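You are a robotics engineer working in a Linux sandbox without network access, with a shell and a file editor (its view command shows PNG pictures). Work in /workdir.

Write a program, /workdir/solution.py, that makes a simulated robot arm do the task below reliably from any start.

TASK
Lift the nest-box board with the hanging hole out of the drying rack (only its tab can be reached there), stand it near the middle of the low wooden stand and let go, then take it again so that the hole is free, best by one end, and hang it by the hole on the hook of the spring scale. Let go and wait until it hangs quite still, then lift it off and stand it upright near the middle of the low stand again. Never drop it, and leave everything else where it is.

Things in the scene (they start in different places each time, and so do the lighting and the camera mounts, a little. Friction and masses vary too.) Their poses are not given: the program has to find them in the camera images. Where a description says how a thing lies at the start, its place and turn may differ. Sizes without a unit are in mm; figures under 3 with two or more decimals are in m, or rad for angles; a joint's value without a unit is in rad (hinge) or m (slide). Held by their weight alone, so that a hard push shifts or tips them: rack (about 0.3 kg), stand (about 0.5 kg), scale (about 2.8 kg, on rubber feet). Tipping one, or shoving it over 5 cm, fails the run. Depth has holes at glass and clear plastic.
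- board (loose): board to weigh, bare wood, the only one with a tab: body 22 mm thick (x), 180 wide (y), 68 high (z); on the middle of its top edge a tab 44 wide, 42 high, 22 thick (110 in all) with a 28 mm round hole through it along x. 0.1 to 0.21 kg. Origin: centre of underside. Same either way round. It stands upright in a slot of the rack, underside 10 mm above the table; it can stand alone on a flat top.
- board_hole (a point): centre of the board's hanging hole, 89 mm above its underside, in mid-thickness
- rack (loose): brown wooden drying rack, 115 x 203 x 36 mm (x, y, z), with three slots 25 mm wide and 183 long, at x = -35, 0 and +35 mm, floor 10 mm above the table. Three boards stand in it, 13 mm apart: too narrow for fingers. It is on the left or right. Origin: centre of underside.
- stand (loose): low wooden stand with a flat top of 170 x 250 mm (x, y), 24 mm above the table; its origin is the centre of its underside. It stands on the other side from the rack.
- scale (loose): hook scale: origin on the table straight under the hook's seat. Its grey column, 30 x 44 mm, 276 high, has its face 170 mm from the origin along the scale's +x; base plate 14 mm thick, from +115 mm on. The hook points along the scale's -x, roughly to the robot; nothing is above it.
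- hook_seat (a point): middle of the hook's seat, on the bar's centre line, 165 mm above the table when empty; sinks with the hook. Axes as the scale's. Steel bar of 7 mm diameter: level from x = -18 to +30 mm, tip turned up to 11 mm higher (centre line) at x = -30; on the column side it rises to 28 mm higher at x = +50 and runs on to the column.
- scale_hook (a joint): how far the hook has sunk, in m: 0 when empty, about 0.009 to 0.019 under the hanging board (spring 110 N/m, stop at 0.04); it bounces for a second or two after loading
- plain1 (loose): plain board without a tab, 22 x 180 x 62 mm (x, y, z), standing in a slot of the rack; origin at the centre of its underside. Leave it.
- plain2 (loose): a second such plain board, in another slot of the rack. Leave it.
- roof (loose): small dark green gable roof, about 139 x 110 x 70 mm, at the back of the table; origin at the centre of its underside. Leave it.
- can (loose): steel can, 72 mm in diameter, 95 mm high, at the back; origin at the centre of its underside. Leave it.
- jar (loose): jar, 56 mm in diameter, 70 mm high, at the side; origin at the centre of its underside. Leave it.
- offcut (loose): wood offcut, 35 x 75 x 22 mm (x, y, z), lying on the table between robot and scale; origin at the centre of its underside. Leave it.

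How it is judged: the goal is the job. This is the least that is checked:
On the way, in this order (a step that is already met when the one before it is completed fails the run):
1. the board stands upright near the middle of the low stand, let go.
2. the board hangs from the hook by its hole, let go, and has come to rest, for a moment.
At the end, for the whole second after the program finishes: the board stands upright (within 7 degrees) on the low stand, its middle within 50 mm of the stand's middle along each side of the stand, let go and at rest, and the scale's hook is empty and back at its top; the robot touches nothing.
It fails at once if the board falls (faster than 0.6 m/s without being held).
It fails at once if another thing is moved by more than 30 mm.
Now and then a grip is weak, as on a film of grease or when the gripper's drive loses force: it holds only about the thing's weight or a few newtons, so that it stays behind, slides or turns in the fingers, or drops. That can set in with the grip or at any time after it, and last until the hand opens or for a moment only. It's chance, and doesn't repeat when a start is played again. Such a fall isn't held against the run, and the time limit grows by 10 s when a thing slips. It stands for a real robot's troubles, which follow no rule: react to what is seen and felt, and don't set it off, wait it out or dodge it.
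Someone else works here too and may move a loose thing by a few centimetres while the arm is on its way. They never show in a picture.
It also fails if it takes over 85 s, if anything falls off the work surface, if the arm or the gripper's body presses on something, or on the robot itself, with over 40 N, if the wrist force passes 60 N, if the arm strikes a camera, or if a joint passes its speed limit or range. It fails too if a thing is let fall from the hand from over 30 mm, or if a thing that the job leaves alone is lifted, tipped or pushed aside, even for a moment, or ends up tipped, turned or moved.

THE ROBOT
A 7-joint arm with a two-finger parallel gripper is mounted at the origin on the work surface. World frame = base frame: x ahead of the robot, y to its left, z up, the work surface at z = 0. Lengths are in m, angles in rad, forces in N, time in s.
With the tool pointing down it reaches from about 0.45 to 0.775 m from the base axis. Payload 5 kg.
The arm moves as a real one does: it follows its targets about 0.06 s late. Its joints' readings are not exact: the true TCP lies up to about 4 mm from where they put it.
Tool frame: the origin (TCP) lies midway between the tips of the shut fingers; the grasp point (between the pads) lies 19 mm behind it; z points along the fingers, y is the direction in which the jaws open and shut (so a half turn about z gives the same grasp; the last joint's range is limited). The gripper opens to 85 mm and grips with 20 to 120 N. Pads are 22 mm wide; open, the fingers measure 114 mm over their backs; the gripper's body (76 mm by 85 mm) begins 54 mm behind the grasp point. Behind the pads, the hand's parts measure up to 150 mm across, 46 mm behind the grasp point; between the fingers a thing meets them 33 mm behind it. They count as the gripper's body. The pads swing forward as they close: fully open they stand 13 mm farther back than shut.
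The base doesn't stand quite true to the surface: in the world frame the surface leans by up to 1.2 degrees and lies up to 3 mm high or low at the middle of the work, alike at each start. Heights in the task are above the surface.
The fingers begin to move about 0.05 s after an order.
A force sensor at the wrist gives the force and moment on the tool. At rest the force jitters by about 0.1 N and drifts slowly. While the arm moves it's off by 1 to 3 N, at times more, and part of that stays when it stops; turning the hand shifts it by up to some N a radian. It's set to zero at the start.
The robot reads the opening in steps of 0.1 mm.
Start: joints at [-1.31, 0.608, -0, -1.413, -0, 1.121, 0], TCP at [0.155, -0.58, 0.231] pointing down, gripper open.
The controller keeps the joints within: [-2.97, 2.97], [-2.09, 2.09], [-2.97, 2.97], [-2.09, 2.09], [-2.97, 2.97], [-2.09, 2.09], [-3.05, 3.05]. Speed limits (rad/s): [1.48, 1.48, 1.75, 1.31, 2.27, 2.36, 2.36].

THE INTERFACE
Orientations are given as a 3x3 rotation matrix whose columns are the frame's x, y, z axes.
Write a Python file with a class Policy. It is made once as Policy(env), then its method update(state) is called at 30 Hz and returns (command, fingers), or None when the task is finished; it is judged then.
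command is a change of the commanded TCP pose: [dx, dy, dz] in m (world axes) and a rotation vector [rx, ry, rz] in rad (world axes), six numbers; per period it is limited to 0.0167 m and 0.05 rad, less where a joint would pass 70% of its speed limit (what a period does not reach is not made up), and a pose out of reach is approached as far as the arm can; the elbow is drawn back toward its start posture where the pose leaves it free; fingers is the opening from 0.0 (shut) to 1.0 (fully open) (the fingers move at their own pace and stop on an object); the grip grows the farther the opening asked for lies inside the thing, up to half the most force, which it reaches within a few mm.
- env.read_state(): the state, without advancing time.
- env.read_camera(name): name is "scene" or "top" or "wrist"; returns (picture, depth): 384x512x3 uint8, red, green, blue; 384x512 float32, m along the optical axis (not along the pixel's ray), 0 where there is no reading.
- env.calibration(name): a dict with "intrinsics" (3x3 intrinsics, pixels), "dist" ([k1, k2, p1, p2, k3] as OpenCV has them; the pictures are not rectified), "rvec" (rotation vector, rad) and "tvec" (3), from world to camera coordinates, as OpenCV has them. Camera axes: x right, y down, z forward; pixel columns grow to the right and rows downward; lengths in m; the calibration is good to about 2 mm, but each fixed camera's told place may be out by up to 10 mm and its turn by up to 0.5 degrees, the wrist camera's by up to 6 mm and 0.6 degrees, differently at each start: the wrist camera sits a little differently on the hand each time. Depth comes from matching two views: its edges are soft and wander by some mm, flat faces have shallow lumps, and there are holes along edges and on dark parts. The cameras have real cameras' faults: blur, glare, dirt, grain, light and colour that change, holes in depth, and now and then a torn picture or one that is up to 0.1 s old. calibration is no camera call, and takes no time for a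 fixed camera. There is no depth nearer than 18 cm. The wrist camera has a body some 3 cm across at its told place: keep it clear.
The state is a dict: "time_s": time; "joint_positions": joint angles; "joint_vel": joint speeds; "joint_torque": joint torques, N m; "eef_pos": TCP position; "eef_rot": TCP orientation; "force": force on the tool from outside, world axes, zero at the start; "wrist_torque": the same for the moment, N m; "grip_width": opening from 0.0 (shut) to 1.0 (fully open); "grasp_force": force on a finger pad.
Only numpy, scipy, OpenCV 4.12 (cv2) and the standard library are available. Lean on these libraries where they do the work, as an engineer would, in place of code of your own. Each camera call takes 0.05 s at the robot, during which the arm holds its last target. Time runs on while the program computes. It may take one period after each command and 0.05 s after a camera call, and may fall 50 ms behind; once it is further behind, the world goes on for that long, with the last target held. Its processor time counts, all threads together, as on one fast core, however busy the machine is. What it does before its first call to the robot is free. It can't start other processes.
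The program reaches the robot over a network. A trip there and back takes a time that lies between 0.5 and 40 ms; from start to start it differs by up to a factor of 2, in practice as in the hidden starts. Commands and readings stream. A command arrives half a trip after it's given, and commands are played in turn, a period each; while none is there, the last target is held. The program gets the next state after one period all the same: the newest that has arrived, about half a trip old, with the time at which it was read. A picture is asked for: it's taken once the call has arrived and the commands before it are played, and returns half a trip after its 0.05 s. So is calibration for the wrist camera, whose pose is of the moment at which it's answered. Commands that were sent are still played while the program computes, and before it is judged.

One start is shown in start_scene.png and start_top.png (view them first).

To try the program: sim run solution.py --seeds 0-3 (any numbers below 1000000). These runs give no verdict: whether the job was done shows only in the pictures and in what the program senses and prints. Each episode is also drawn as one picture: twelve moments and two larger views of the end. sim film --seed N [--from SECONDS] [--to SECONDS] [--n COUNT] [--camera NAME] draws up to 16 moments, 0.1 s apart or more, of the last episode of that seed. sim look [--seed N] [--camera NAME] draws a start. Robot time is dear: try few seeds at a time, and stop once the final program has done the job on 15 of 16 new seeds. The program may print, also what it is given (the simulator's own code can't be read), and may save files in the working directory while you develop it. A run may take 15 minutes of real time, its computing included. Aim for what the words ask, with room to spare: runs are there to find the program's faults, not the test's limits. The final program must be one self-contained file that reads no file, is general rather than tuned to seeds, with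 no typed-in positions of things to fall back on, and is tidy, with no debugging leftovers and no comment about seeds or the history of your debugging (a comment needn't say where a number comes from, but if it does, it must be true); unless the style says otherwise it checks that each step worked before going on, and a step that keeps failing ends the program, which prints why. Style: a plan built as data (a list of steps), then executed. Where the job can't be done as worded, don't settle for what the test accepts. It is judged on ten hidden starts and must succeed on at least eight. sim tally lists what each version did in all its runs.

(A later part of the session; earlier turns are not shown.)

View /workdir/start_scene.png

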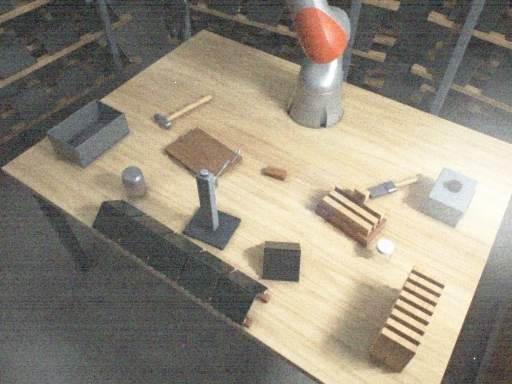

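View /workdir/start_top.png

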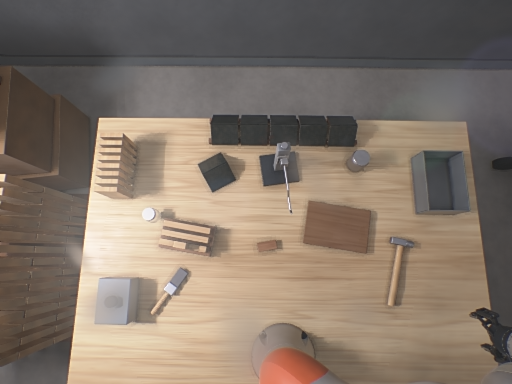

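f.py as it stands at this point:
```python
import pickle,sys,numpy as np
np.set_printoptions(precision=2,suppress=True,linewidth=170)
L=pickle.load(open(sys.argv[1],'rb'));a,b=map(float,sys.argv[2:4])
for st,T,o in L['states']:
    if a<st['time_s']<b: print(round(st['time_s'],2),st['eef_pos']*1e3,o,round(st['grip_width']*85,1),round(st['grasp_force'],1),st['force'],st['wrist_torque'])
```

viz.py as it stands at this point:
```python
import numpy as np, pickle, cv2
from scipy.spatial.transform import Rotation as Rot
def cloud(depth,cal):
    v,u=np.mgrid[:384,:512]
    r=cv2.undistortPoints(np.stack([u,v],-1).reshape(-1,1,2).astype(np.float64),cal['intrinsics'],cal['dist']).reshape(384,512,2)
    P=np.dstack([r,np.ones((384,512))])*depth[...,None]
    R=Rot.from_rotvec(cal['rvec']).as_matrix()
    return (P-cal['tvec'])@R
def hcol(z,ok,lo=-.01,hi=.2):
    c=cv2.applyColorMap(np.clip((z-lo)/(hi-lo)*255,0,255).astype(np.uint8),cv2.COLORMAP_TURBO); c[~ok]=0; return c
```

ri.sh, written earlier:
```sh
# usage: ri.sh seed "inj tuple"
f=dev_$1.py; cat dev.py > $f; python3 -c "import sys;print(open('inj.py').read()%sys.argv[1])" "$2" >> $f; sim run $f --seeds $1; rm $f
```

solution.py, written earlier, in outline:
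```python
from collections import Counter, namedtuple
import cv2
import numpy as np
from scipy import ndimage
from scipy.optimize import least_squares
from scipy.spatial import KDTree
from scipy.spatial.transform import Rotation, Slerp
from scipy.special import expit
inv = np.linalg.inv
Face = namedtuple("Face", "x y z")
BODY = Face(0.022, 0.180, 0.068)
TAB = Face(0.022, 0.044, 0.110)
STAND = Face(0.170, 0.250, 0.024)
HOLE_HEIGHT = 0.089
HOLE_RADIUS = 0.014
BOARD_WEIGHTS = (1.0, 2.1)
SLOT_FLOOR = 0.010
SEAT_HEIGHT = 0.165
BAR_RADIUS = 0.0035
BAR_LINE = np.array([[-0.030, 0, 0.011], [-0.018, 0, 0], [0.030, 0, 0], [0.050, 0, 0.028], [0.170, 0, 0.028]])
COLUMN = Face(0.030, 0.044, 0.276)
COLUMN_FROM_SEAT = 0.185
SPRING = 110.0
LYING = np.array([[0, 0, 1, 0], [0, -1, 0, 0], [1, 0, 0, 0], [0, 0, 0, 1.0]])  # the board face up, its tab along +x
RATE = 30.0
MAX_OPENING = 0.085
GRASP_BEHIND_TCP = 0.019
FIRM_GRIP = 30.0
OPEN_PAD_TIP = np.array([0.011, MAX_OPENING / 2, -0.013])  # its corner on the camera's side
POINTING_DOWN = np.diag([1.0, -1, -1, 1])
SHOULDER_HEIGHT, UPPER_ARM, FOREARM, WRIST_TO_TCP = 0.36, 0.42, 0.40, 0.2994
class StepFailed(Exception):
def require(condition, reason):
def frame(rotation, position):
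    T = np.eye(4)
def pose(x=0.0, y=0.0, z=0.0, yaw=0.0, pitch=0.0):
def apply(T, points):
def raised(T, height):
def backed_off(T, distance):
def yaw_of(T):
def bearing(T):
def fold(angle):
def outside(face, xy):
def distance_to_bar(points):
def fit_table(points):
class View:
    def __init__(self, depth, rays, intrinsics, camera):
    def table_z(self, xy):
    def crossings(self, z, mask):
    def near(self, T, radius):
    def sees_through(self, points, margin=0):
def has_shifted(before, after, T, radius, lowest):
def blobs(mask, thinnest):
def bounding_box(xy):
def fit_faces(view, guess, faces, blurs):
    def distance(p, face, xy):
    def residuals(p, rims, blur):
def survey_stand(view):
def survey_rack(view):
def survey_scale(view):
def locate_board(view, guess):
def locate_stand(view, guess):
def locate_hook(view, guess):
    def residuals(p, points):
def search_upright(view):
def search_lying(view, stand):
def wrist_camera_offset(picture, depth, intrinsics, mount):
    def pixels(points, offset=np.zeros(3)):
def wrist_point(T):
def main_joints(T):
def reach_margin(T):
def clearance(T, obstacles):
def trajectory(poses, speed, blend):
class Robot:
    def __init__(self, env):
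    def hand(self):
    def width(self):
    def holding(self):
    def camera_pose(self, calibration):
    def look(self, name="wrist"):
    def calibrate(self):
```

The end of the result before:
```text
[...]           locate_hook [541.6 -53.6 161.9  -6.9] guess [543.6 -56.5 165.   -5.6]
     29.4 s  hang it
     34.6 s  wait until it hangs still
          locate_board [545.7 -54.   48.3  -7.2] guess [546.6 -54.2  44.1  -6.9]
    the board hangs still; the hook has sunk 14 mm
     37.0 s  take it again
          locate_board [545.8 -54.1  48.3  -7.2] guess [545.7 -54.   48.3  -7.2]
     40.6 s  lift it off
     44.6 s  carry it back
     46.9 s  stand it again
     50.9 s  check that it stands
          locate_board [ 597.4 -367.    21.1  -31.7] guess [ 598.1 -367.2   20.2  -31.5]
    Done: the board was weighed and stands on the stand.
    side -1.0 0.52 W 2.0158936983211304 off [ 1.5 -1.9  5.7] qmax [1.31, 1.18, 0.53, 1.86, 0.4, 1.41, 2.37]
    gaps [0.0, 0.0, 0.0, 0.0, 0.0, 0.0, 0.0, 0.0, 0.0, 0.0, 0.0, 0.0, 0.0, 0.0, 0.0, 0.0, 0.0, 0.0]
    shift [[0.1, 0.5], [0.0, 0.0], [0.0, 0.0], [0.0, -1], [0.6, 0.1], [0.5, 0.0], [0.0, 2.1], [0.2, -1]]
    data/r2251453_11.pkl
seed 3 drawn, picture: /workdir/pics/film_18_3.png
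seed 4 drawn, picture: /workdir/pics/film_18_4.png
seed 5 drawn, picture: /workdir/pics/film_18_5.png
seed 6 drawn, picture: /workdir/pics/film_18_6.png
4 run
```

```bash
cd /workdir; sh ri.sh 7 "('bring it before the hook',1.0,'weak',99)" | grep -v 'locate_\|^shift'; sh ri.sh 8 "('carry it to the stand',1.7,'drop',0.4)" | grep -v 'locate_stand\|^shift'
```

```text
seed 7: ran (22.33 s, 0.56 s of it while the program computed)
  peaks (forces smoothed over 0.04 s; joint_speed as a share of its limit): {'wrist_N': 23.05, 'joint_speed': 0.41}
  printed:
      0.0 s  find the things
      0.7 s  take the board by its tab
      5.7 s  lift it out
             failed: the hand met resistance
      6.6 s  put the board down and find it
             the board is upright elsewhere
      9.0 s  take the board by its tab
     13.1 s  lift it out
             failed: the hand met resistance
     13.9 s  put the board down and find it
             the board is upright elsewhere
     16.2 s  take the board by its tab
     20.2 s  lift it out
             failed: the hand met resistance
    Giving up: 'lift it out' failed 3 times, last because the hand met resistance.
    side 1.0 0.52 W 1.55 off [1.6 1.7 2.2] qmax [1.31, 0.72, 0.02, 1.71, 0.01, 1.12, 1.12]
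    gaps [0.0, 0.0, 0.0, 0.0, 0.0, 0.0, 0.0, 0.0, 0.0]
    shift [[0.2, 0.0], [0.0, 0.0], [0.1, 0.0], [0.1, 0.0], [0.2, 0.0], [0.0, 0.0]]
    data/r2252039_13.pkl
seed 7 drawn, picture: /workdir/pics/film_19_7.png
1 run
seed 8: ran (33.31 s, 1.9 s of it while the program computed)
  peaks (forces smoothed over 0.04 s; joint_speed as a share of its limit): {'wrist_N': 5.13, 'joint_speed': 0.52}; upsets: ['stand was moved 16 mm at 12.6 s']
  printed:
      0.0 s  find the things
      0.6 s  take the board by its tab
          locate_board [485.6 237.1   8.3   9.2] guess [487.9 233.1  10.    9.6]
      7.3 s  lift it out
      9.4 s  carry it to the stand
       >>> inject drop 11.1167
             failed: the board came out of the fingers
     11.6 s  put the board down and find it
             failed: the board is neither upright nor flat anywhere in sight
     26.4 s  put the board down and find it
             failed: the board is neither upright nor flat anywhere in sight
     29.0 s  put the board down and find it
             failed: the board is neither upright nor flat anywhere in sight
    Giving up: 'put the board down and find it' failed 3 times, last because the board is neither upright nor flat anywhere in sight.
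    side 1.0 0.52 W 1.55 off [3.1 2.1 2.4] qmax [1.31, 0.93, 0.33, 2.01, 0.18, 1.32, 2.06]
    gaps [0.0, 0.0, 0.0, 0.0]
    shift [[0.3, 0.0], [0.1, 0.0]]
    data/r2252442_14.pkl
seed 8 drawn, picture: /workdir/pics/film_20_8.png
1 run
```

```bash
cd /workdir; python3 f.py data/r2252039_13.pkl 5.3 7; python3 f.py data/r2252039_13.pkl 12.9 14; cat > vw.py <<'E'
import pickle,sys
from solution import *
from viz import hcol
def load(f):
    L=pickle.load(open(f,'rb'));V=[]
    for t,n,d,K,c,h,im in L['views']: V.append((t,n,cv2.imdecode(d,-1).astype(np.float32)/1e4,K,c,h,cv2.imdecode(im,1)))
    return L,V
def mk(L,v): return View(v[2],L['rays'][v[1]],v[3],v[4])
if __name__=='__main__':
    L,V=load(sys.argv[1]);print([round(v[0],1) for v in V]);o=[]
    for t in map(float,sys.argv[2:]):
        v=min(V,key=lambda v:abs(v[0]-t));w=mk(L,v);o.append(np.hstack([v[6][...,::-1],hcol(w.height,w.valid,-.01,.14)]))
    cv2.imwrite('v1.png',np.vstack(o))
E
python3 vw.py data/r2252442_14.pkl 15 26 29
```

View /workdir/pics/film_19_7.png

View /workdir/v1.png

```text
5.33 [ 424.89 -342.18   75.89] 0.0 62.4 0.0 [-0.21 -0.07  0.15] [-0.02  0.01  0.  ]
5.36 [ 424.89 -342.18   75.89] 0.0 57.6 0.0 [-0.06 -0.04  0.22] [-0.01  0.01 -0.  ]
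5.39 [ 424.88 -342.18   75.89] 0.0 52.6 0.0 [ 0.07 -0.35  0.25] [-0.02  0.02 -0.  ]
5.42 [ 424.89 -342.18   75.89] 0.0 47.5 0.0 [-0.11  0.02  0.18] [-0.    0.01 -0.  ]
5.46 [ 424.89 -342.18   75.89] 0.0 42.4 0.0 [ 0.28 -0.3   0.39] [-0.01  0.02  0.  ]
5.49 [ 424.89 -342.18   75.89] 0.0 37.2 0.0 [ 0.07 -0.29  0.36] [-0.01  0.01  0.  ]
5.53 [ 424.89 -342.18   75.89] 0.0 32.0 0.0 [ 0.08 -0.19  0.25] [-0.01  0.01 -0.  ]
5.56 [ 424.89 -342.18   75.89] 0.0 26.8 0.0 [ 0.02 -0.21  0.2 ] [-0.01  0.01  0.  ]
5.59 [ 424.88 -342.18   75.89] 0.0 21.6 21.0 [-2.43  0.93 11.81] [ 0.11  0.66 -0.22]
5.62 [ 424.93 -342.23   76.03] 0.0 21.0 58.2 [-1.12  0.55  5.34] [ 0.2   0.41 -0.07]
5.66 [ 424.92 -342.23   76.03] 0.0 21.0 58.3 [-0.79  0.62  6.16] [ 0.14  0.31 -0.07]
5.69 [ 424.92 -342.23   76.03] 0.0 21.0 58.3 [-0.59  0.25  6.45] [ 0.14  0.32 -0.06]
5.72 [ 424.92 -342.23   76.03] 0.0 21.0 58.3 [-0.84  0.36  6.31] [ 0.14  0.32 -0.06]
6.16 [ 424.92 -342.23   76.03] 0.0 21.0 58.3 [-0.75  0.23  6.38] [ 0.15  0.31 -0.06]
6.19 [ 424.92 -342.23   76.04] 0.0 21.0 58.3 [-0.72  0.13  5.52] [ 0.12  0.3  -0.06]
6.22 [ 424.88 -342.2    76.1 ] 0.0 21.0 58.5 [ 0.04 -0.4  -0.73] [ 0.01  0.05 -0.01]
6.26 [ 424.85 -342.16   76.29] 0.0 21.0 58.5 [ 0.37 -0.08 -1.56] [-0.02  0.   -0.  ]
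6.29 [ 424.81 -342.13   76.75] 0.0 21.0 58.5 [-0.35 -0.2  -1.61] [-0.01  0.02 -0.  ]
6.33 [ 424.79 -342.12   77.48] 0.0 21.0 58.5 [ 0.15 -0.33 -1.77] [-0.01  0.02 -0.  ]
6.36 [ 424.77 -342.11   78.48] 0.0 21.0 58.5 [-0.23 -0.09 -1.42] [-0.01  0.02  0.01]
6.39 [ 424.76 -342.12   79.57] 0.0 21.0 58.5 [-0.83  0.45  2.43] [ 0.05  0.08 -0.01]
6.42 [ 425.01 -342.34   79.16] 0.0 21.0 58.5 [ 0.91 -0.93  0.81] [-0.08 -0.06 -0.01]
6.46 [ 424.93 -342.25   77.81] 0.0 21.0 58.5 [ 0.12 -0.53 -2.94] [-0.02  0.01 -0.  ]
6.49 [ 424.78 -342.11   77.04] 0.0 21.0 58.5 [-0.15  0.11 -2.  ] [0.   0.02 0.  ]
6.53 [ 424.73 -342.06   76.76] 0.0 21.0 58.5 [ 0.22 -0.31 -1.87] [-0.01  0.02 -0.01]
6.56 [ 424.73 -342.07   76.68] 0.0 21.0 58.5 [ 0.31 -0.26 -1.31] [-0.02  0.03 -0.  ]
6.59 [ 424.75 -342.08   76.68] 0.0 21.0 58.5 [ 0.17 -0.44 -1.36] [-0.02  0.01  0.  ]
6.62 [ 424.76 -342.09   76.68] 0.0 21.0 58.5 [-0.06 -0.44 -1.01] [-0.01  0.01  0.  ]
6.66 [ 424.77 -342.1    76.69] 0.0 21.0 58.5 [ 0.49 -0.29 -1.18] [-0.03  0.01 -0.01]
6.69 [ 424.77 -342.1    76.7 ] 0.0 21.0 58.5 [ 0.15 -0.37 -1.14] [-0.02  0.01  0.01]
6.72 [ 424.77 -342.1    76.7 ] 0.0 21.0 58.5 [ 0.41 -0.19 -0.98] [-0.02  0.01  0.  ]
6.76 [ 424.77 -342.1    76.7 ] 0.0 21.0 58.5 [ 0.5  -0.49 -0.88] [-0.02  0.01  0.  ]
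6.79 [ 424.77 -342.1    76.7 ] 0.0 21.0 58.5 [ 0.16 -0.27 -1.09] [-0.02  0.01 -0.  ]
6.83 [ 424.77 -342.1    76.7 ] 0.0 21.0 58.5 [ 0.17 -0.29 -1.11] [-0.03  0.    0.01]
6.86 [ 424.77 -342.1    76.7 ] 0.0 21.0 58.5 [ 0.27 -0.09 -0.83] [-0.02  0.01 -0.  ]
6.89 [ 424.77 -342.1    76.7 ] 0.0 21.0 58.5 [ 0.28 -0.5  -1.2 ] [-0.03  0.02 -0.  ]
6.92 [ 424.77 -342.1    76.7 ] 0.0 21.0 58.5 [ 0.21 -0.61 -1.08] [-0.02  0.   -0.  ]
6.96 [ 424.77 -342.1    76.7 ] 0.0 21.0 58.5 [ 0.22 -0.74 -1.13] [-0.02  0.01 -0.01]
6.99 [ 424.77 -342.1    76.7 ] 0.0 21.0 58.5 [ 0.27 -0.61 -1.21] [-0.02  0.01 -0.01]
12.93 [ 425.19 -342.15   75.84] 0.0 26.8 0.0 [ 0.09 -0.56 -0.28] [-0.01  0.02  0.  ]
12.97 [ 425.19 -342.15   75.84] 0.0 21.6 19.5 [-2.13  0.12 12.58] [ 0.04  0.77 -0.17]
13.0 [ 425.2  -342.2    75.98] 0.0 21.0 58.3 [-1.21  0.46  5.28] [ 0.18  0.49 -0.07]
13.03 [ 425.2  -342.2    75.98] 0.0 21.0 58.3 [-1.06  0.44  6.09] [ 0.13  0.4  -0.06]
13.07 [ 425.2  -342.19   75.98] 0.0 21.0 58.3 [-0.94 -0.02  6.03] [ 0.14  0.41 -0.06]
13.1 [ 425.2  -342.2    75.98] 0.0 21.0 58.3 [-1.23  0.07  5.94] [ 0.13  0.41 -0.06]
13.53 [ 425.19 -342.2    75.98] 0.0 21.0 58.3 [-1.02  0.2   6.1 ] [ 0.13  0.4  -0.06]
13.56 [ 425.19 -342.19   75.99] 0.0 21.0 58.3 [-0.91  0.03  5.43] [ 0.11  0.39 -0.06]
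13.59 [ 425.15 -342.16   76.05] 0.0 21.0 58.5 [ 0.04 -0.52 -1.22] [ 0.    0.07 -0.01]
13.62 [ 425.14 -342.14   76.24] 0.0 21.0 58.7 [ 0.34 -0.33 -2.19] [-0.02  0.01 -0.  ]
13.66 [ 425.11 -342.1    76.7 ] 0.0 21.0 58.8 [-0.08 -0.53 -2.3 ] [-0.02  0.01  0.01]
13.69 [ 425.09 -342.09   77.34] 0.0 21.0 58.8 [-0.42 -0.29  0.21] [0.02 0.06 0.  ]
13.72 [ 425.24 -342.23   77.22] 0.0 21.0 58.8 [ 0.21 -1.04 -0.76] [-0.04 -0.01 -0.  ]
13.76 [ 425.2  -342.2    76.57] 0.0 21.0 58.8 [ 0.19 -1.07 -2.48] [-0.01  0.02  0.  ]
13.79 [ 425.12 -342.13   76.17] 0.0 21.0 58.8 [ 0.06 -0.63 -2.02] [-0.01  0.02 -0.01]
13.82 [ 425.1  -342.11   76.03] 0.0 21.0 59.1 [ 0.01 -0.19  0.99] [0.02 0.05 0.  ]
13.86 [ 425.11 -342.12   76.03] 0.0 21.0 59.1 [-0.4  -0.06  0.84] [ 0.07  0.16 -0.  ]
13.89 [ 425.11 -342.12   76.04] 0.0 21.0 59.1 [-0.04 -0.11  0.61] [ 0.06  0.14 -0.01]
13.93 [ 425.11 -342.12   76.04] 0.0 21.0 59.1 [-0.26 -0.23  0.39] [0.07 0.14 0.  ]
13.96 [ 425.11 -342.13   76.04] 0.0 21.0 59.1 [-0.18 -0.14  0.59] [0.07 0.14 0.01]
13.99 [ 425.12 -342.12   76.04] 0.0 21.0 59.1 [-0.12 -0.05  0.38] [0.07 0.14 0.  ]
[0.0, 0.0, 0.0, 4.0, 4.0, 5.3, 6.4, 7.3, 7.3, 7.3, 8.4, 25.1, 25.1, 26.4, 26.4, 27.8, 27.8, 29.0, 29.0, 30.3, 30.3, 31.4, 31.4]
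```

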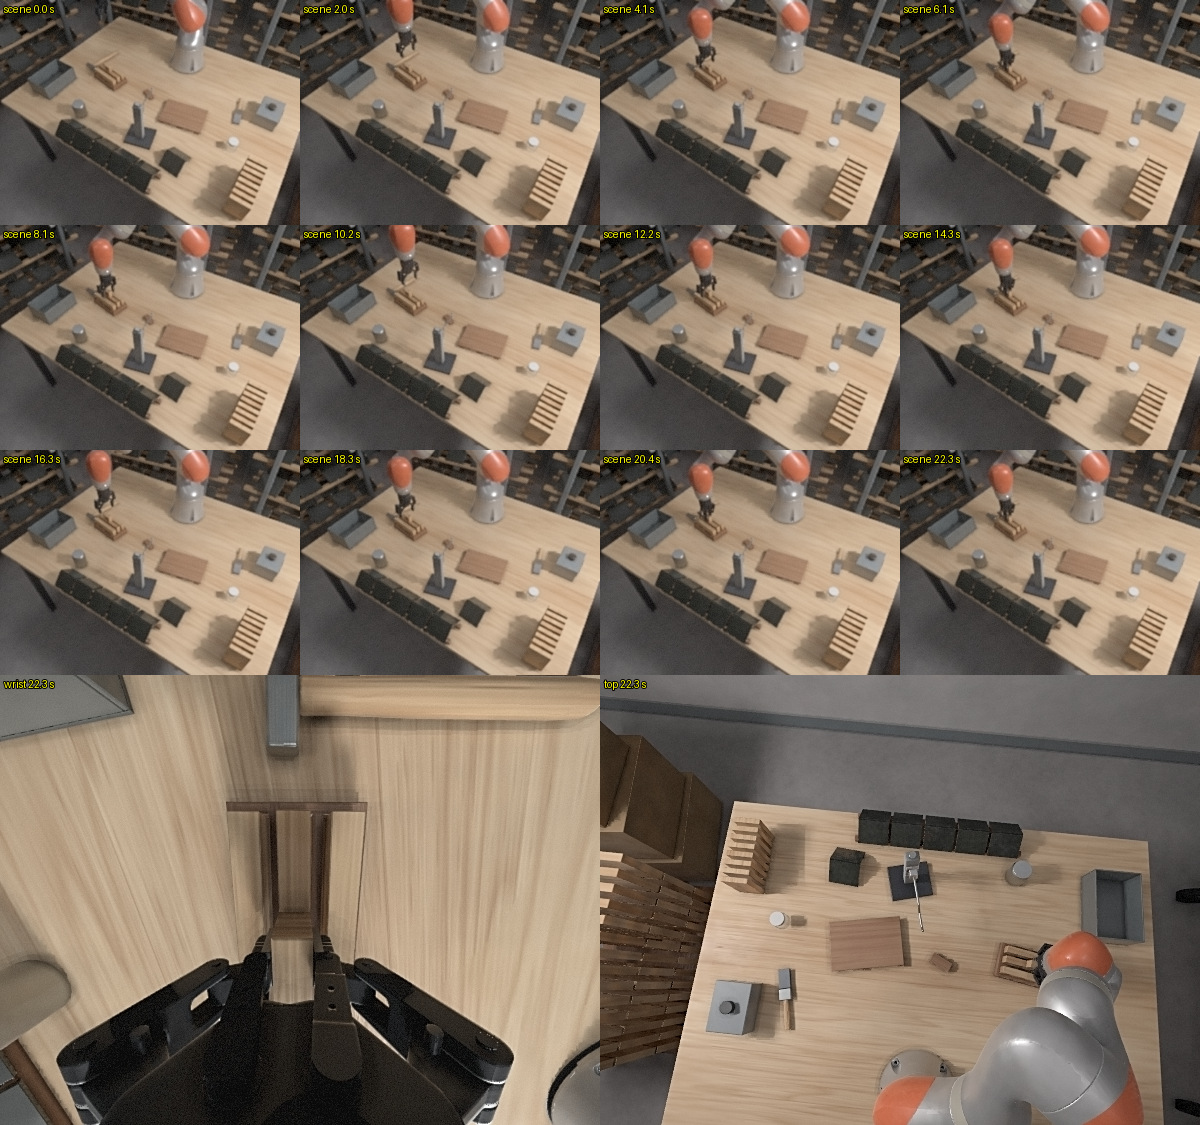

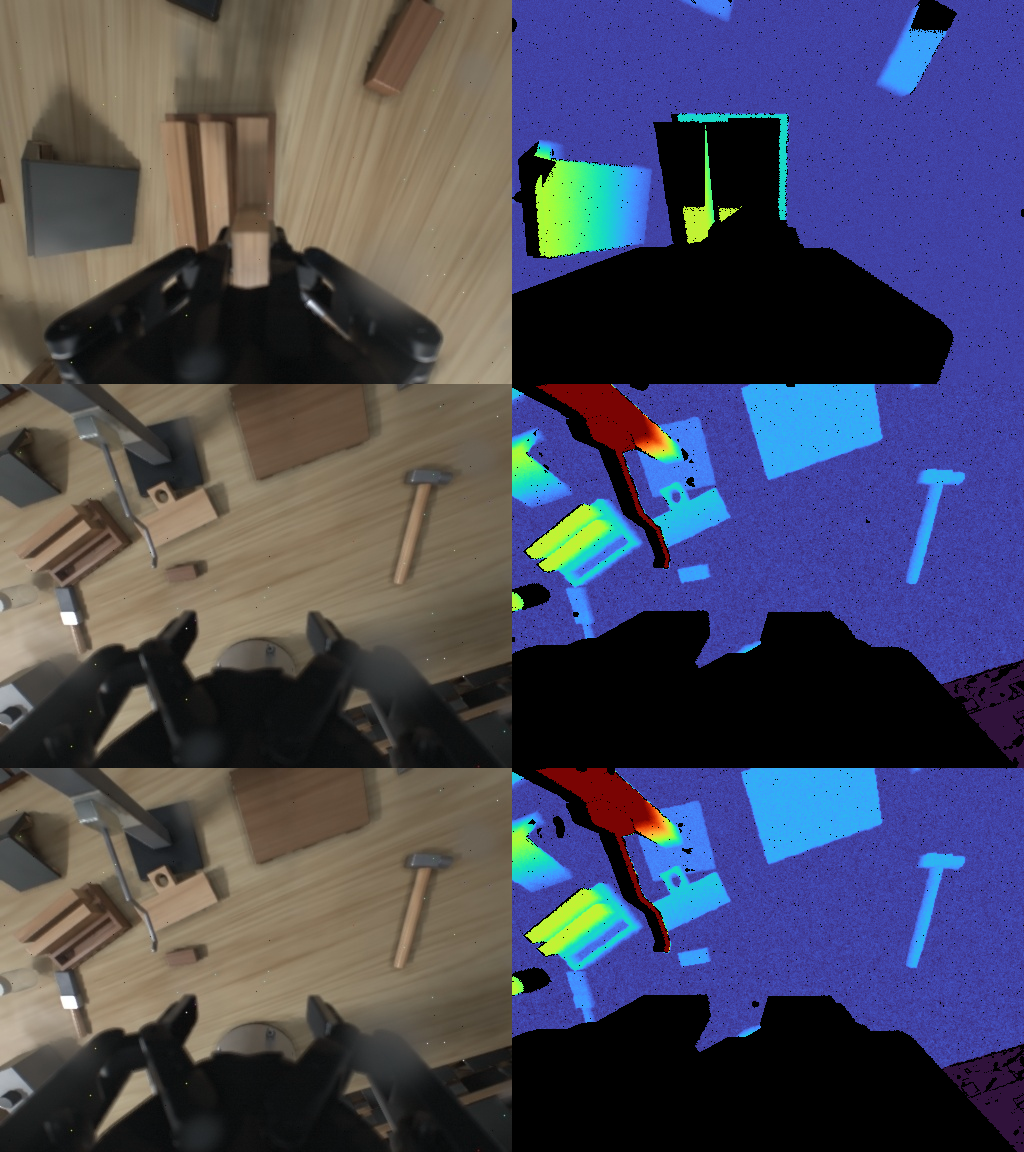

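```bash
cd /workdir; python3 - <<'E'
import pickle,numpy as np
np.set_printoptions(precision=2,suppress=True,linewidth=170)
L=pickle.load(open('data/r2252442_14.pkl','rb'))
for st,T,o in L['states'][::12]:
    if 10<st['time_s']<26: print(round(st['time_s'],2),st['eef_pos']*1e3,T[:3,3]*1e3,st['joint_positions'])
L=pickle.load(open('data/r2251422_9.pkl','rb'))
for st,T,o in L['states']:
    if np.linalg.norm(st['force'])>6: print(round(st['time_s'],2),st['eef_pos']*1e3,o,st['grip_width']*85,st['force'])
E
```

```text
10.38 [454.89  59.99 288.4 ] [461.71  22.63 290.  ] [ 0.2   0.24 -0.08 -1.81  0.02  1.09  1.76]
10.78 [452.84 -69.08 288.63] [ 450.37 -105.79  289.95] [ 0.    0.24 -0.18 -1.81  0.05  1.09  1.64]
11.18 [ 461.51 -180.92  281.22] [ 480.8  -208.02  277.17] [-0.19  0.33 -0.24 -1.71  0.09  1.1   1.53]
11.58 [ 510.2  -266.67  265.68] [ 516.15 -270.24  265.48] [-0.33  0.52 -0.23 -1.47  0.13  1.15  1.47]
11.98 [ 518.77 -280.05  265.38] [ 533.4  -298.15  265.48] [-0.37  0.55 -0.19 -1.43  0.12  1.16  1.47]
12.38 [ 555.63 -344.45  233.1 ] [ 562.65 -352.04  195.48] [-0.46  0.72 -0.16 -1.22  0.12  1.19  1.42]
12.78 [ 560.52 -352.4   154.26] [ 562.97 -352.67  154.  ] [-0.49  0.83 -0.13 -1.25  0.12  1.06  1.41]
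13.18 [ 560.75 -352.53  152.64] [ 562.97 -352.67  151.  ] [-0.5   0.83 -0.11 -1.25  0.1   1.06  1.42]
13.58 [ 560.81 -352.54  148.64] [ 562.97 -352.67  147.  ] [-0.51  0.83 -0.09 -1.25  0.09  1.05  1.43]
13.98 [ 560.86 -352.54  144.64] [ 562.97 -352.67  143.  ] [-0.52  0.84 -0.08 -1.25  0.08  1.04  1.44]
14.38 [ 560.92 -352.54  140.64] [ 562.97 -352.67  139.  ] [-0.53  0.84 -0.07 -1.26  0.07  1.03  1.44]
14.78 [ 560.98 -352.54  136.64] [ 562.97 -352.67  135.  ] [-0.53  0.85 -0.06 -1.26  0.06  1.03  1.45]
15.18 [ 561.03 -352.55  132.64] [ 562.97 -352.67  131.  ] [-0.54  0.85 -0.05 -1.26  0.05  1.02  1.45]
15.58 [ 561.09 -352.55  128.64] [ 562.97 -352.67  127.  ] [-0.54  0.86 -0.04 -1.26  0.04  1.01  1.46]
15.98 [ 561.15 -352.55  124.64] [ 562.97 -352.67  123.  ] [-0.54  0.86 -0.03 -1.26  0.04  1.01  1.46]
16.38 [ 561.21 -352.56  120.64] [ 562.97 -352.67  119.  ] [-0.55  0.87 -0.03 -1.26  0.03  1.    1.46]
16.78 [ 561.26 -352.56  116.64] [ 562.97 -352.67  115.  ] [-0.55  0.87 -0.02 -1.27  0.03  0.99  1.47]
17.18 [ 561.32 -352.56  112.64] [ 562.97 -352.67  111.  ] [-0.55  0.88 -0.02 -1.27  0.03  0.99  1.47]
17.58 [ 561.38 -352.57  108.64] [ 562.97 -352.67  107.  ] [-0.55  0.88 -0.02 -1.27  0.02  0.98  1.47]
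17.98 [ 561.44 -352.57  104.64] [ 562.97 -352.67  103.  ] [-0.56  0.89 -0.01 -1.27  0.02  0.97  1.47]
18.38 [ 561.49 -352.57  100.64] [ 562.97 -352.67   99.  ] [-0.56  0.89 -0.01 -1.27  0.02  0.97  1.47]
18.78 [ 561.55 -352.57   96.65] [ 562.97 -352.67   95.  ] [-0.56  0.9  -0.01 -1.27  0.02  0.96  1.47]
19.18 [ 561.61 -352.58   92.64] [ 562.97 -352.67   91.  ] [-0.56  0.9  -0.01 -1.27  0.01  0.95  1.48]
19.58 [ 561.67 -352.58   88.64] [ 562.97 -352.67   87.  ] [-0.56  0.91 -0.01 -1.27  0.01  0.95  1.48]
19.98 [ 561.73 -352.58   84.65] [ 562.97 -352.67   83.  ] [-0.56  0.92 -0.   -1.27  0.01  0.94  1.48]
20.38 [ 561.78 -352.59   80.65] [ 562.97 -352.67   79.  ] [-0.56  0.92 -0.   -1.27  0.01  0.93  1.48]
20.78 [ 561.84 -352.59   76.65] [ 562.97 -352.67   75.  ] [-0.56  0.93 -0.   -1.27  0.01  0.93  1.48]
21.18 [ 561.86 -352.6    74.49] [ 562.97 -352.67   74.  ] [-0.56  0.93 -0.   -1.27  0.01  0.92  1.48]
21.58 [ 561.87 -352.59   74.5 ] [ 562.97 -352.67   74.  ] [-0.56  0.93 -0.   -1.27  0.01  0.92  1.48]
21.98 [ 561.64 -352.48   78.49] [ 562.97 -352.67   91.5 ] [-0.56  0.93  0.   -1.27  0.01  0.93  1.48]
22.38 [ 561.11 -352.66  139.37] [ 562.97 -352.67  144.  ] [-0.56  0.84  0.   -1.26  0.01  1.03  1.48]
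22.78 [ 560.49 -352.35  151.48] [ 562.97 -352.67  174.62] [-0.57  0.83  0.   -1.25  0.01  1.05  1.48]
23.18 [ 557.82 -350.64  269.66] [ 556.22 -343.28  294.29] [-0.57  0.7   0.   -1.15  0.    1.27  1.47]
23.58 [ 526.51 -308.27  323.05] [ 520.46 -294.43  328.89] [-0.58  0.55  0.07 -1.27 -0.03  1.31  1.19]
23.98 [ 487.78 -260.64  329.39] [ 480.93 -247.97  330.  ] [-0.6   0.41  0.14 -1.46 -0.05  1.26  0.85]
24.38 [ 446.25 -216.73  328.75] [ 438.56 -205.2   330.  ] [-0.62  0.28  0.2  -1.64 -0.05  1.21  0.49]
24.78 [ 402.48 -176.98  328.08] [ 398.77 -169.84  330.  ] [-0.62  0.16  0.23 -1.8  -0.03  1.18  0.12]
25.82 [ 391.1  -167.1   327.87] [ 389.91 -164.85  330.  ] [-0.6   0.12  0.21 -1.83 -0.02  1.17  0.02]
15.07 [467.78 210.83  89.82] 0.0 20.87775175644028 [-1.68  1.08  6.  ]
15.1 [467.88 210.9   89.68] 0.0 20.87775175644028 [-4.85 -1.24 26.42]
15.13 [467.94 210.92  89.65] 0.0 20.87775175644028 [-6.85 -1.62 33.51]
21.09 [446.14 266.78  55.12] 0.0 21.56451990632318 [-0.22  4.62  9.03]
```

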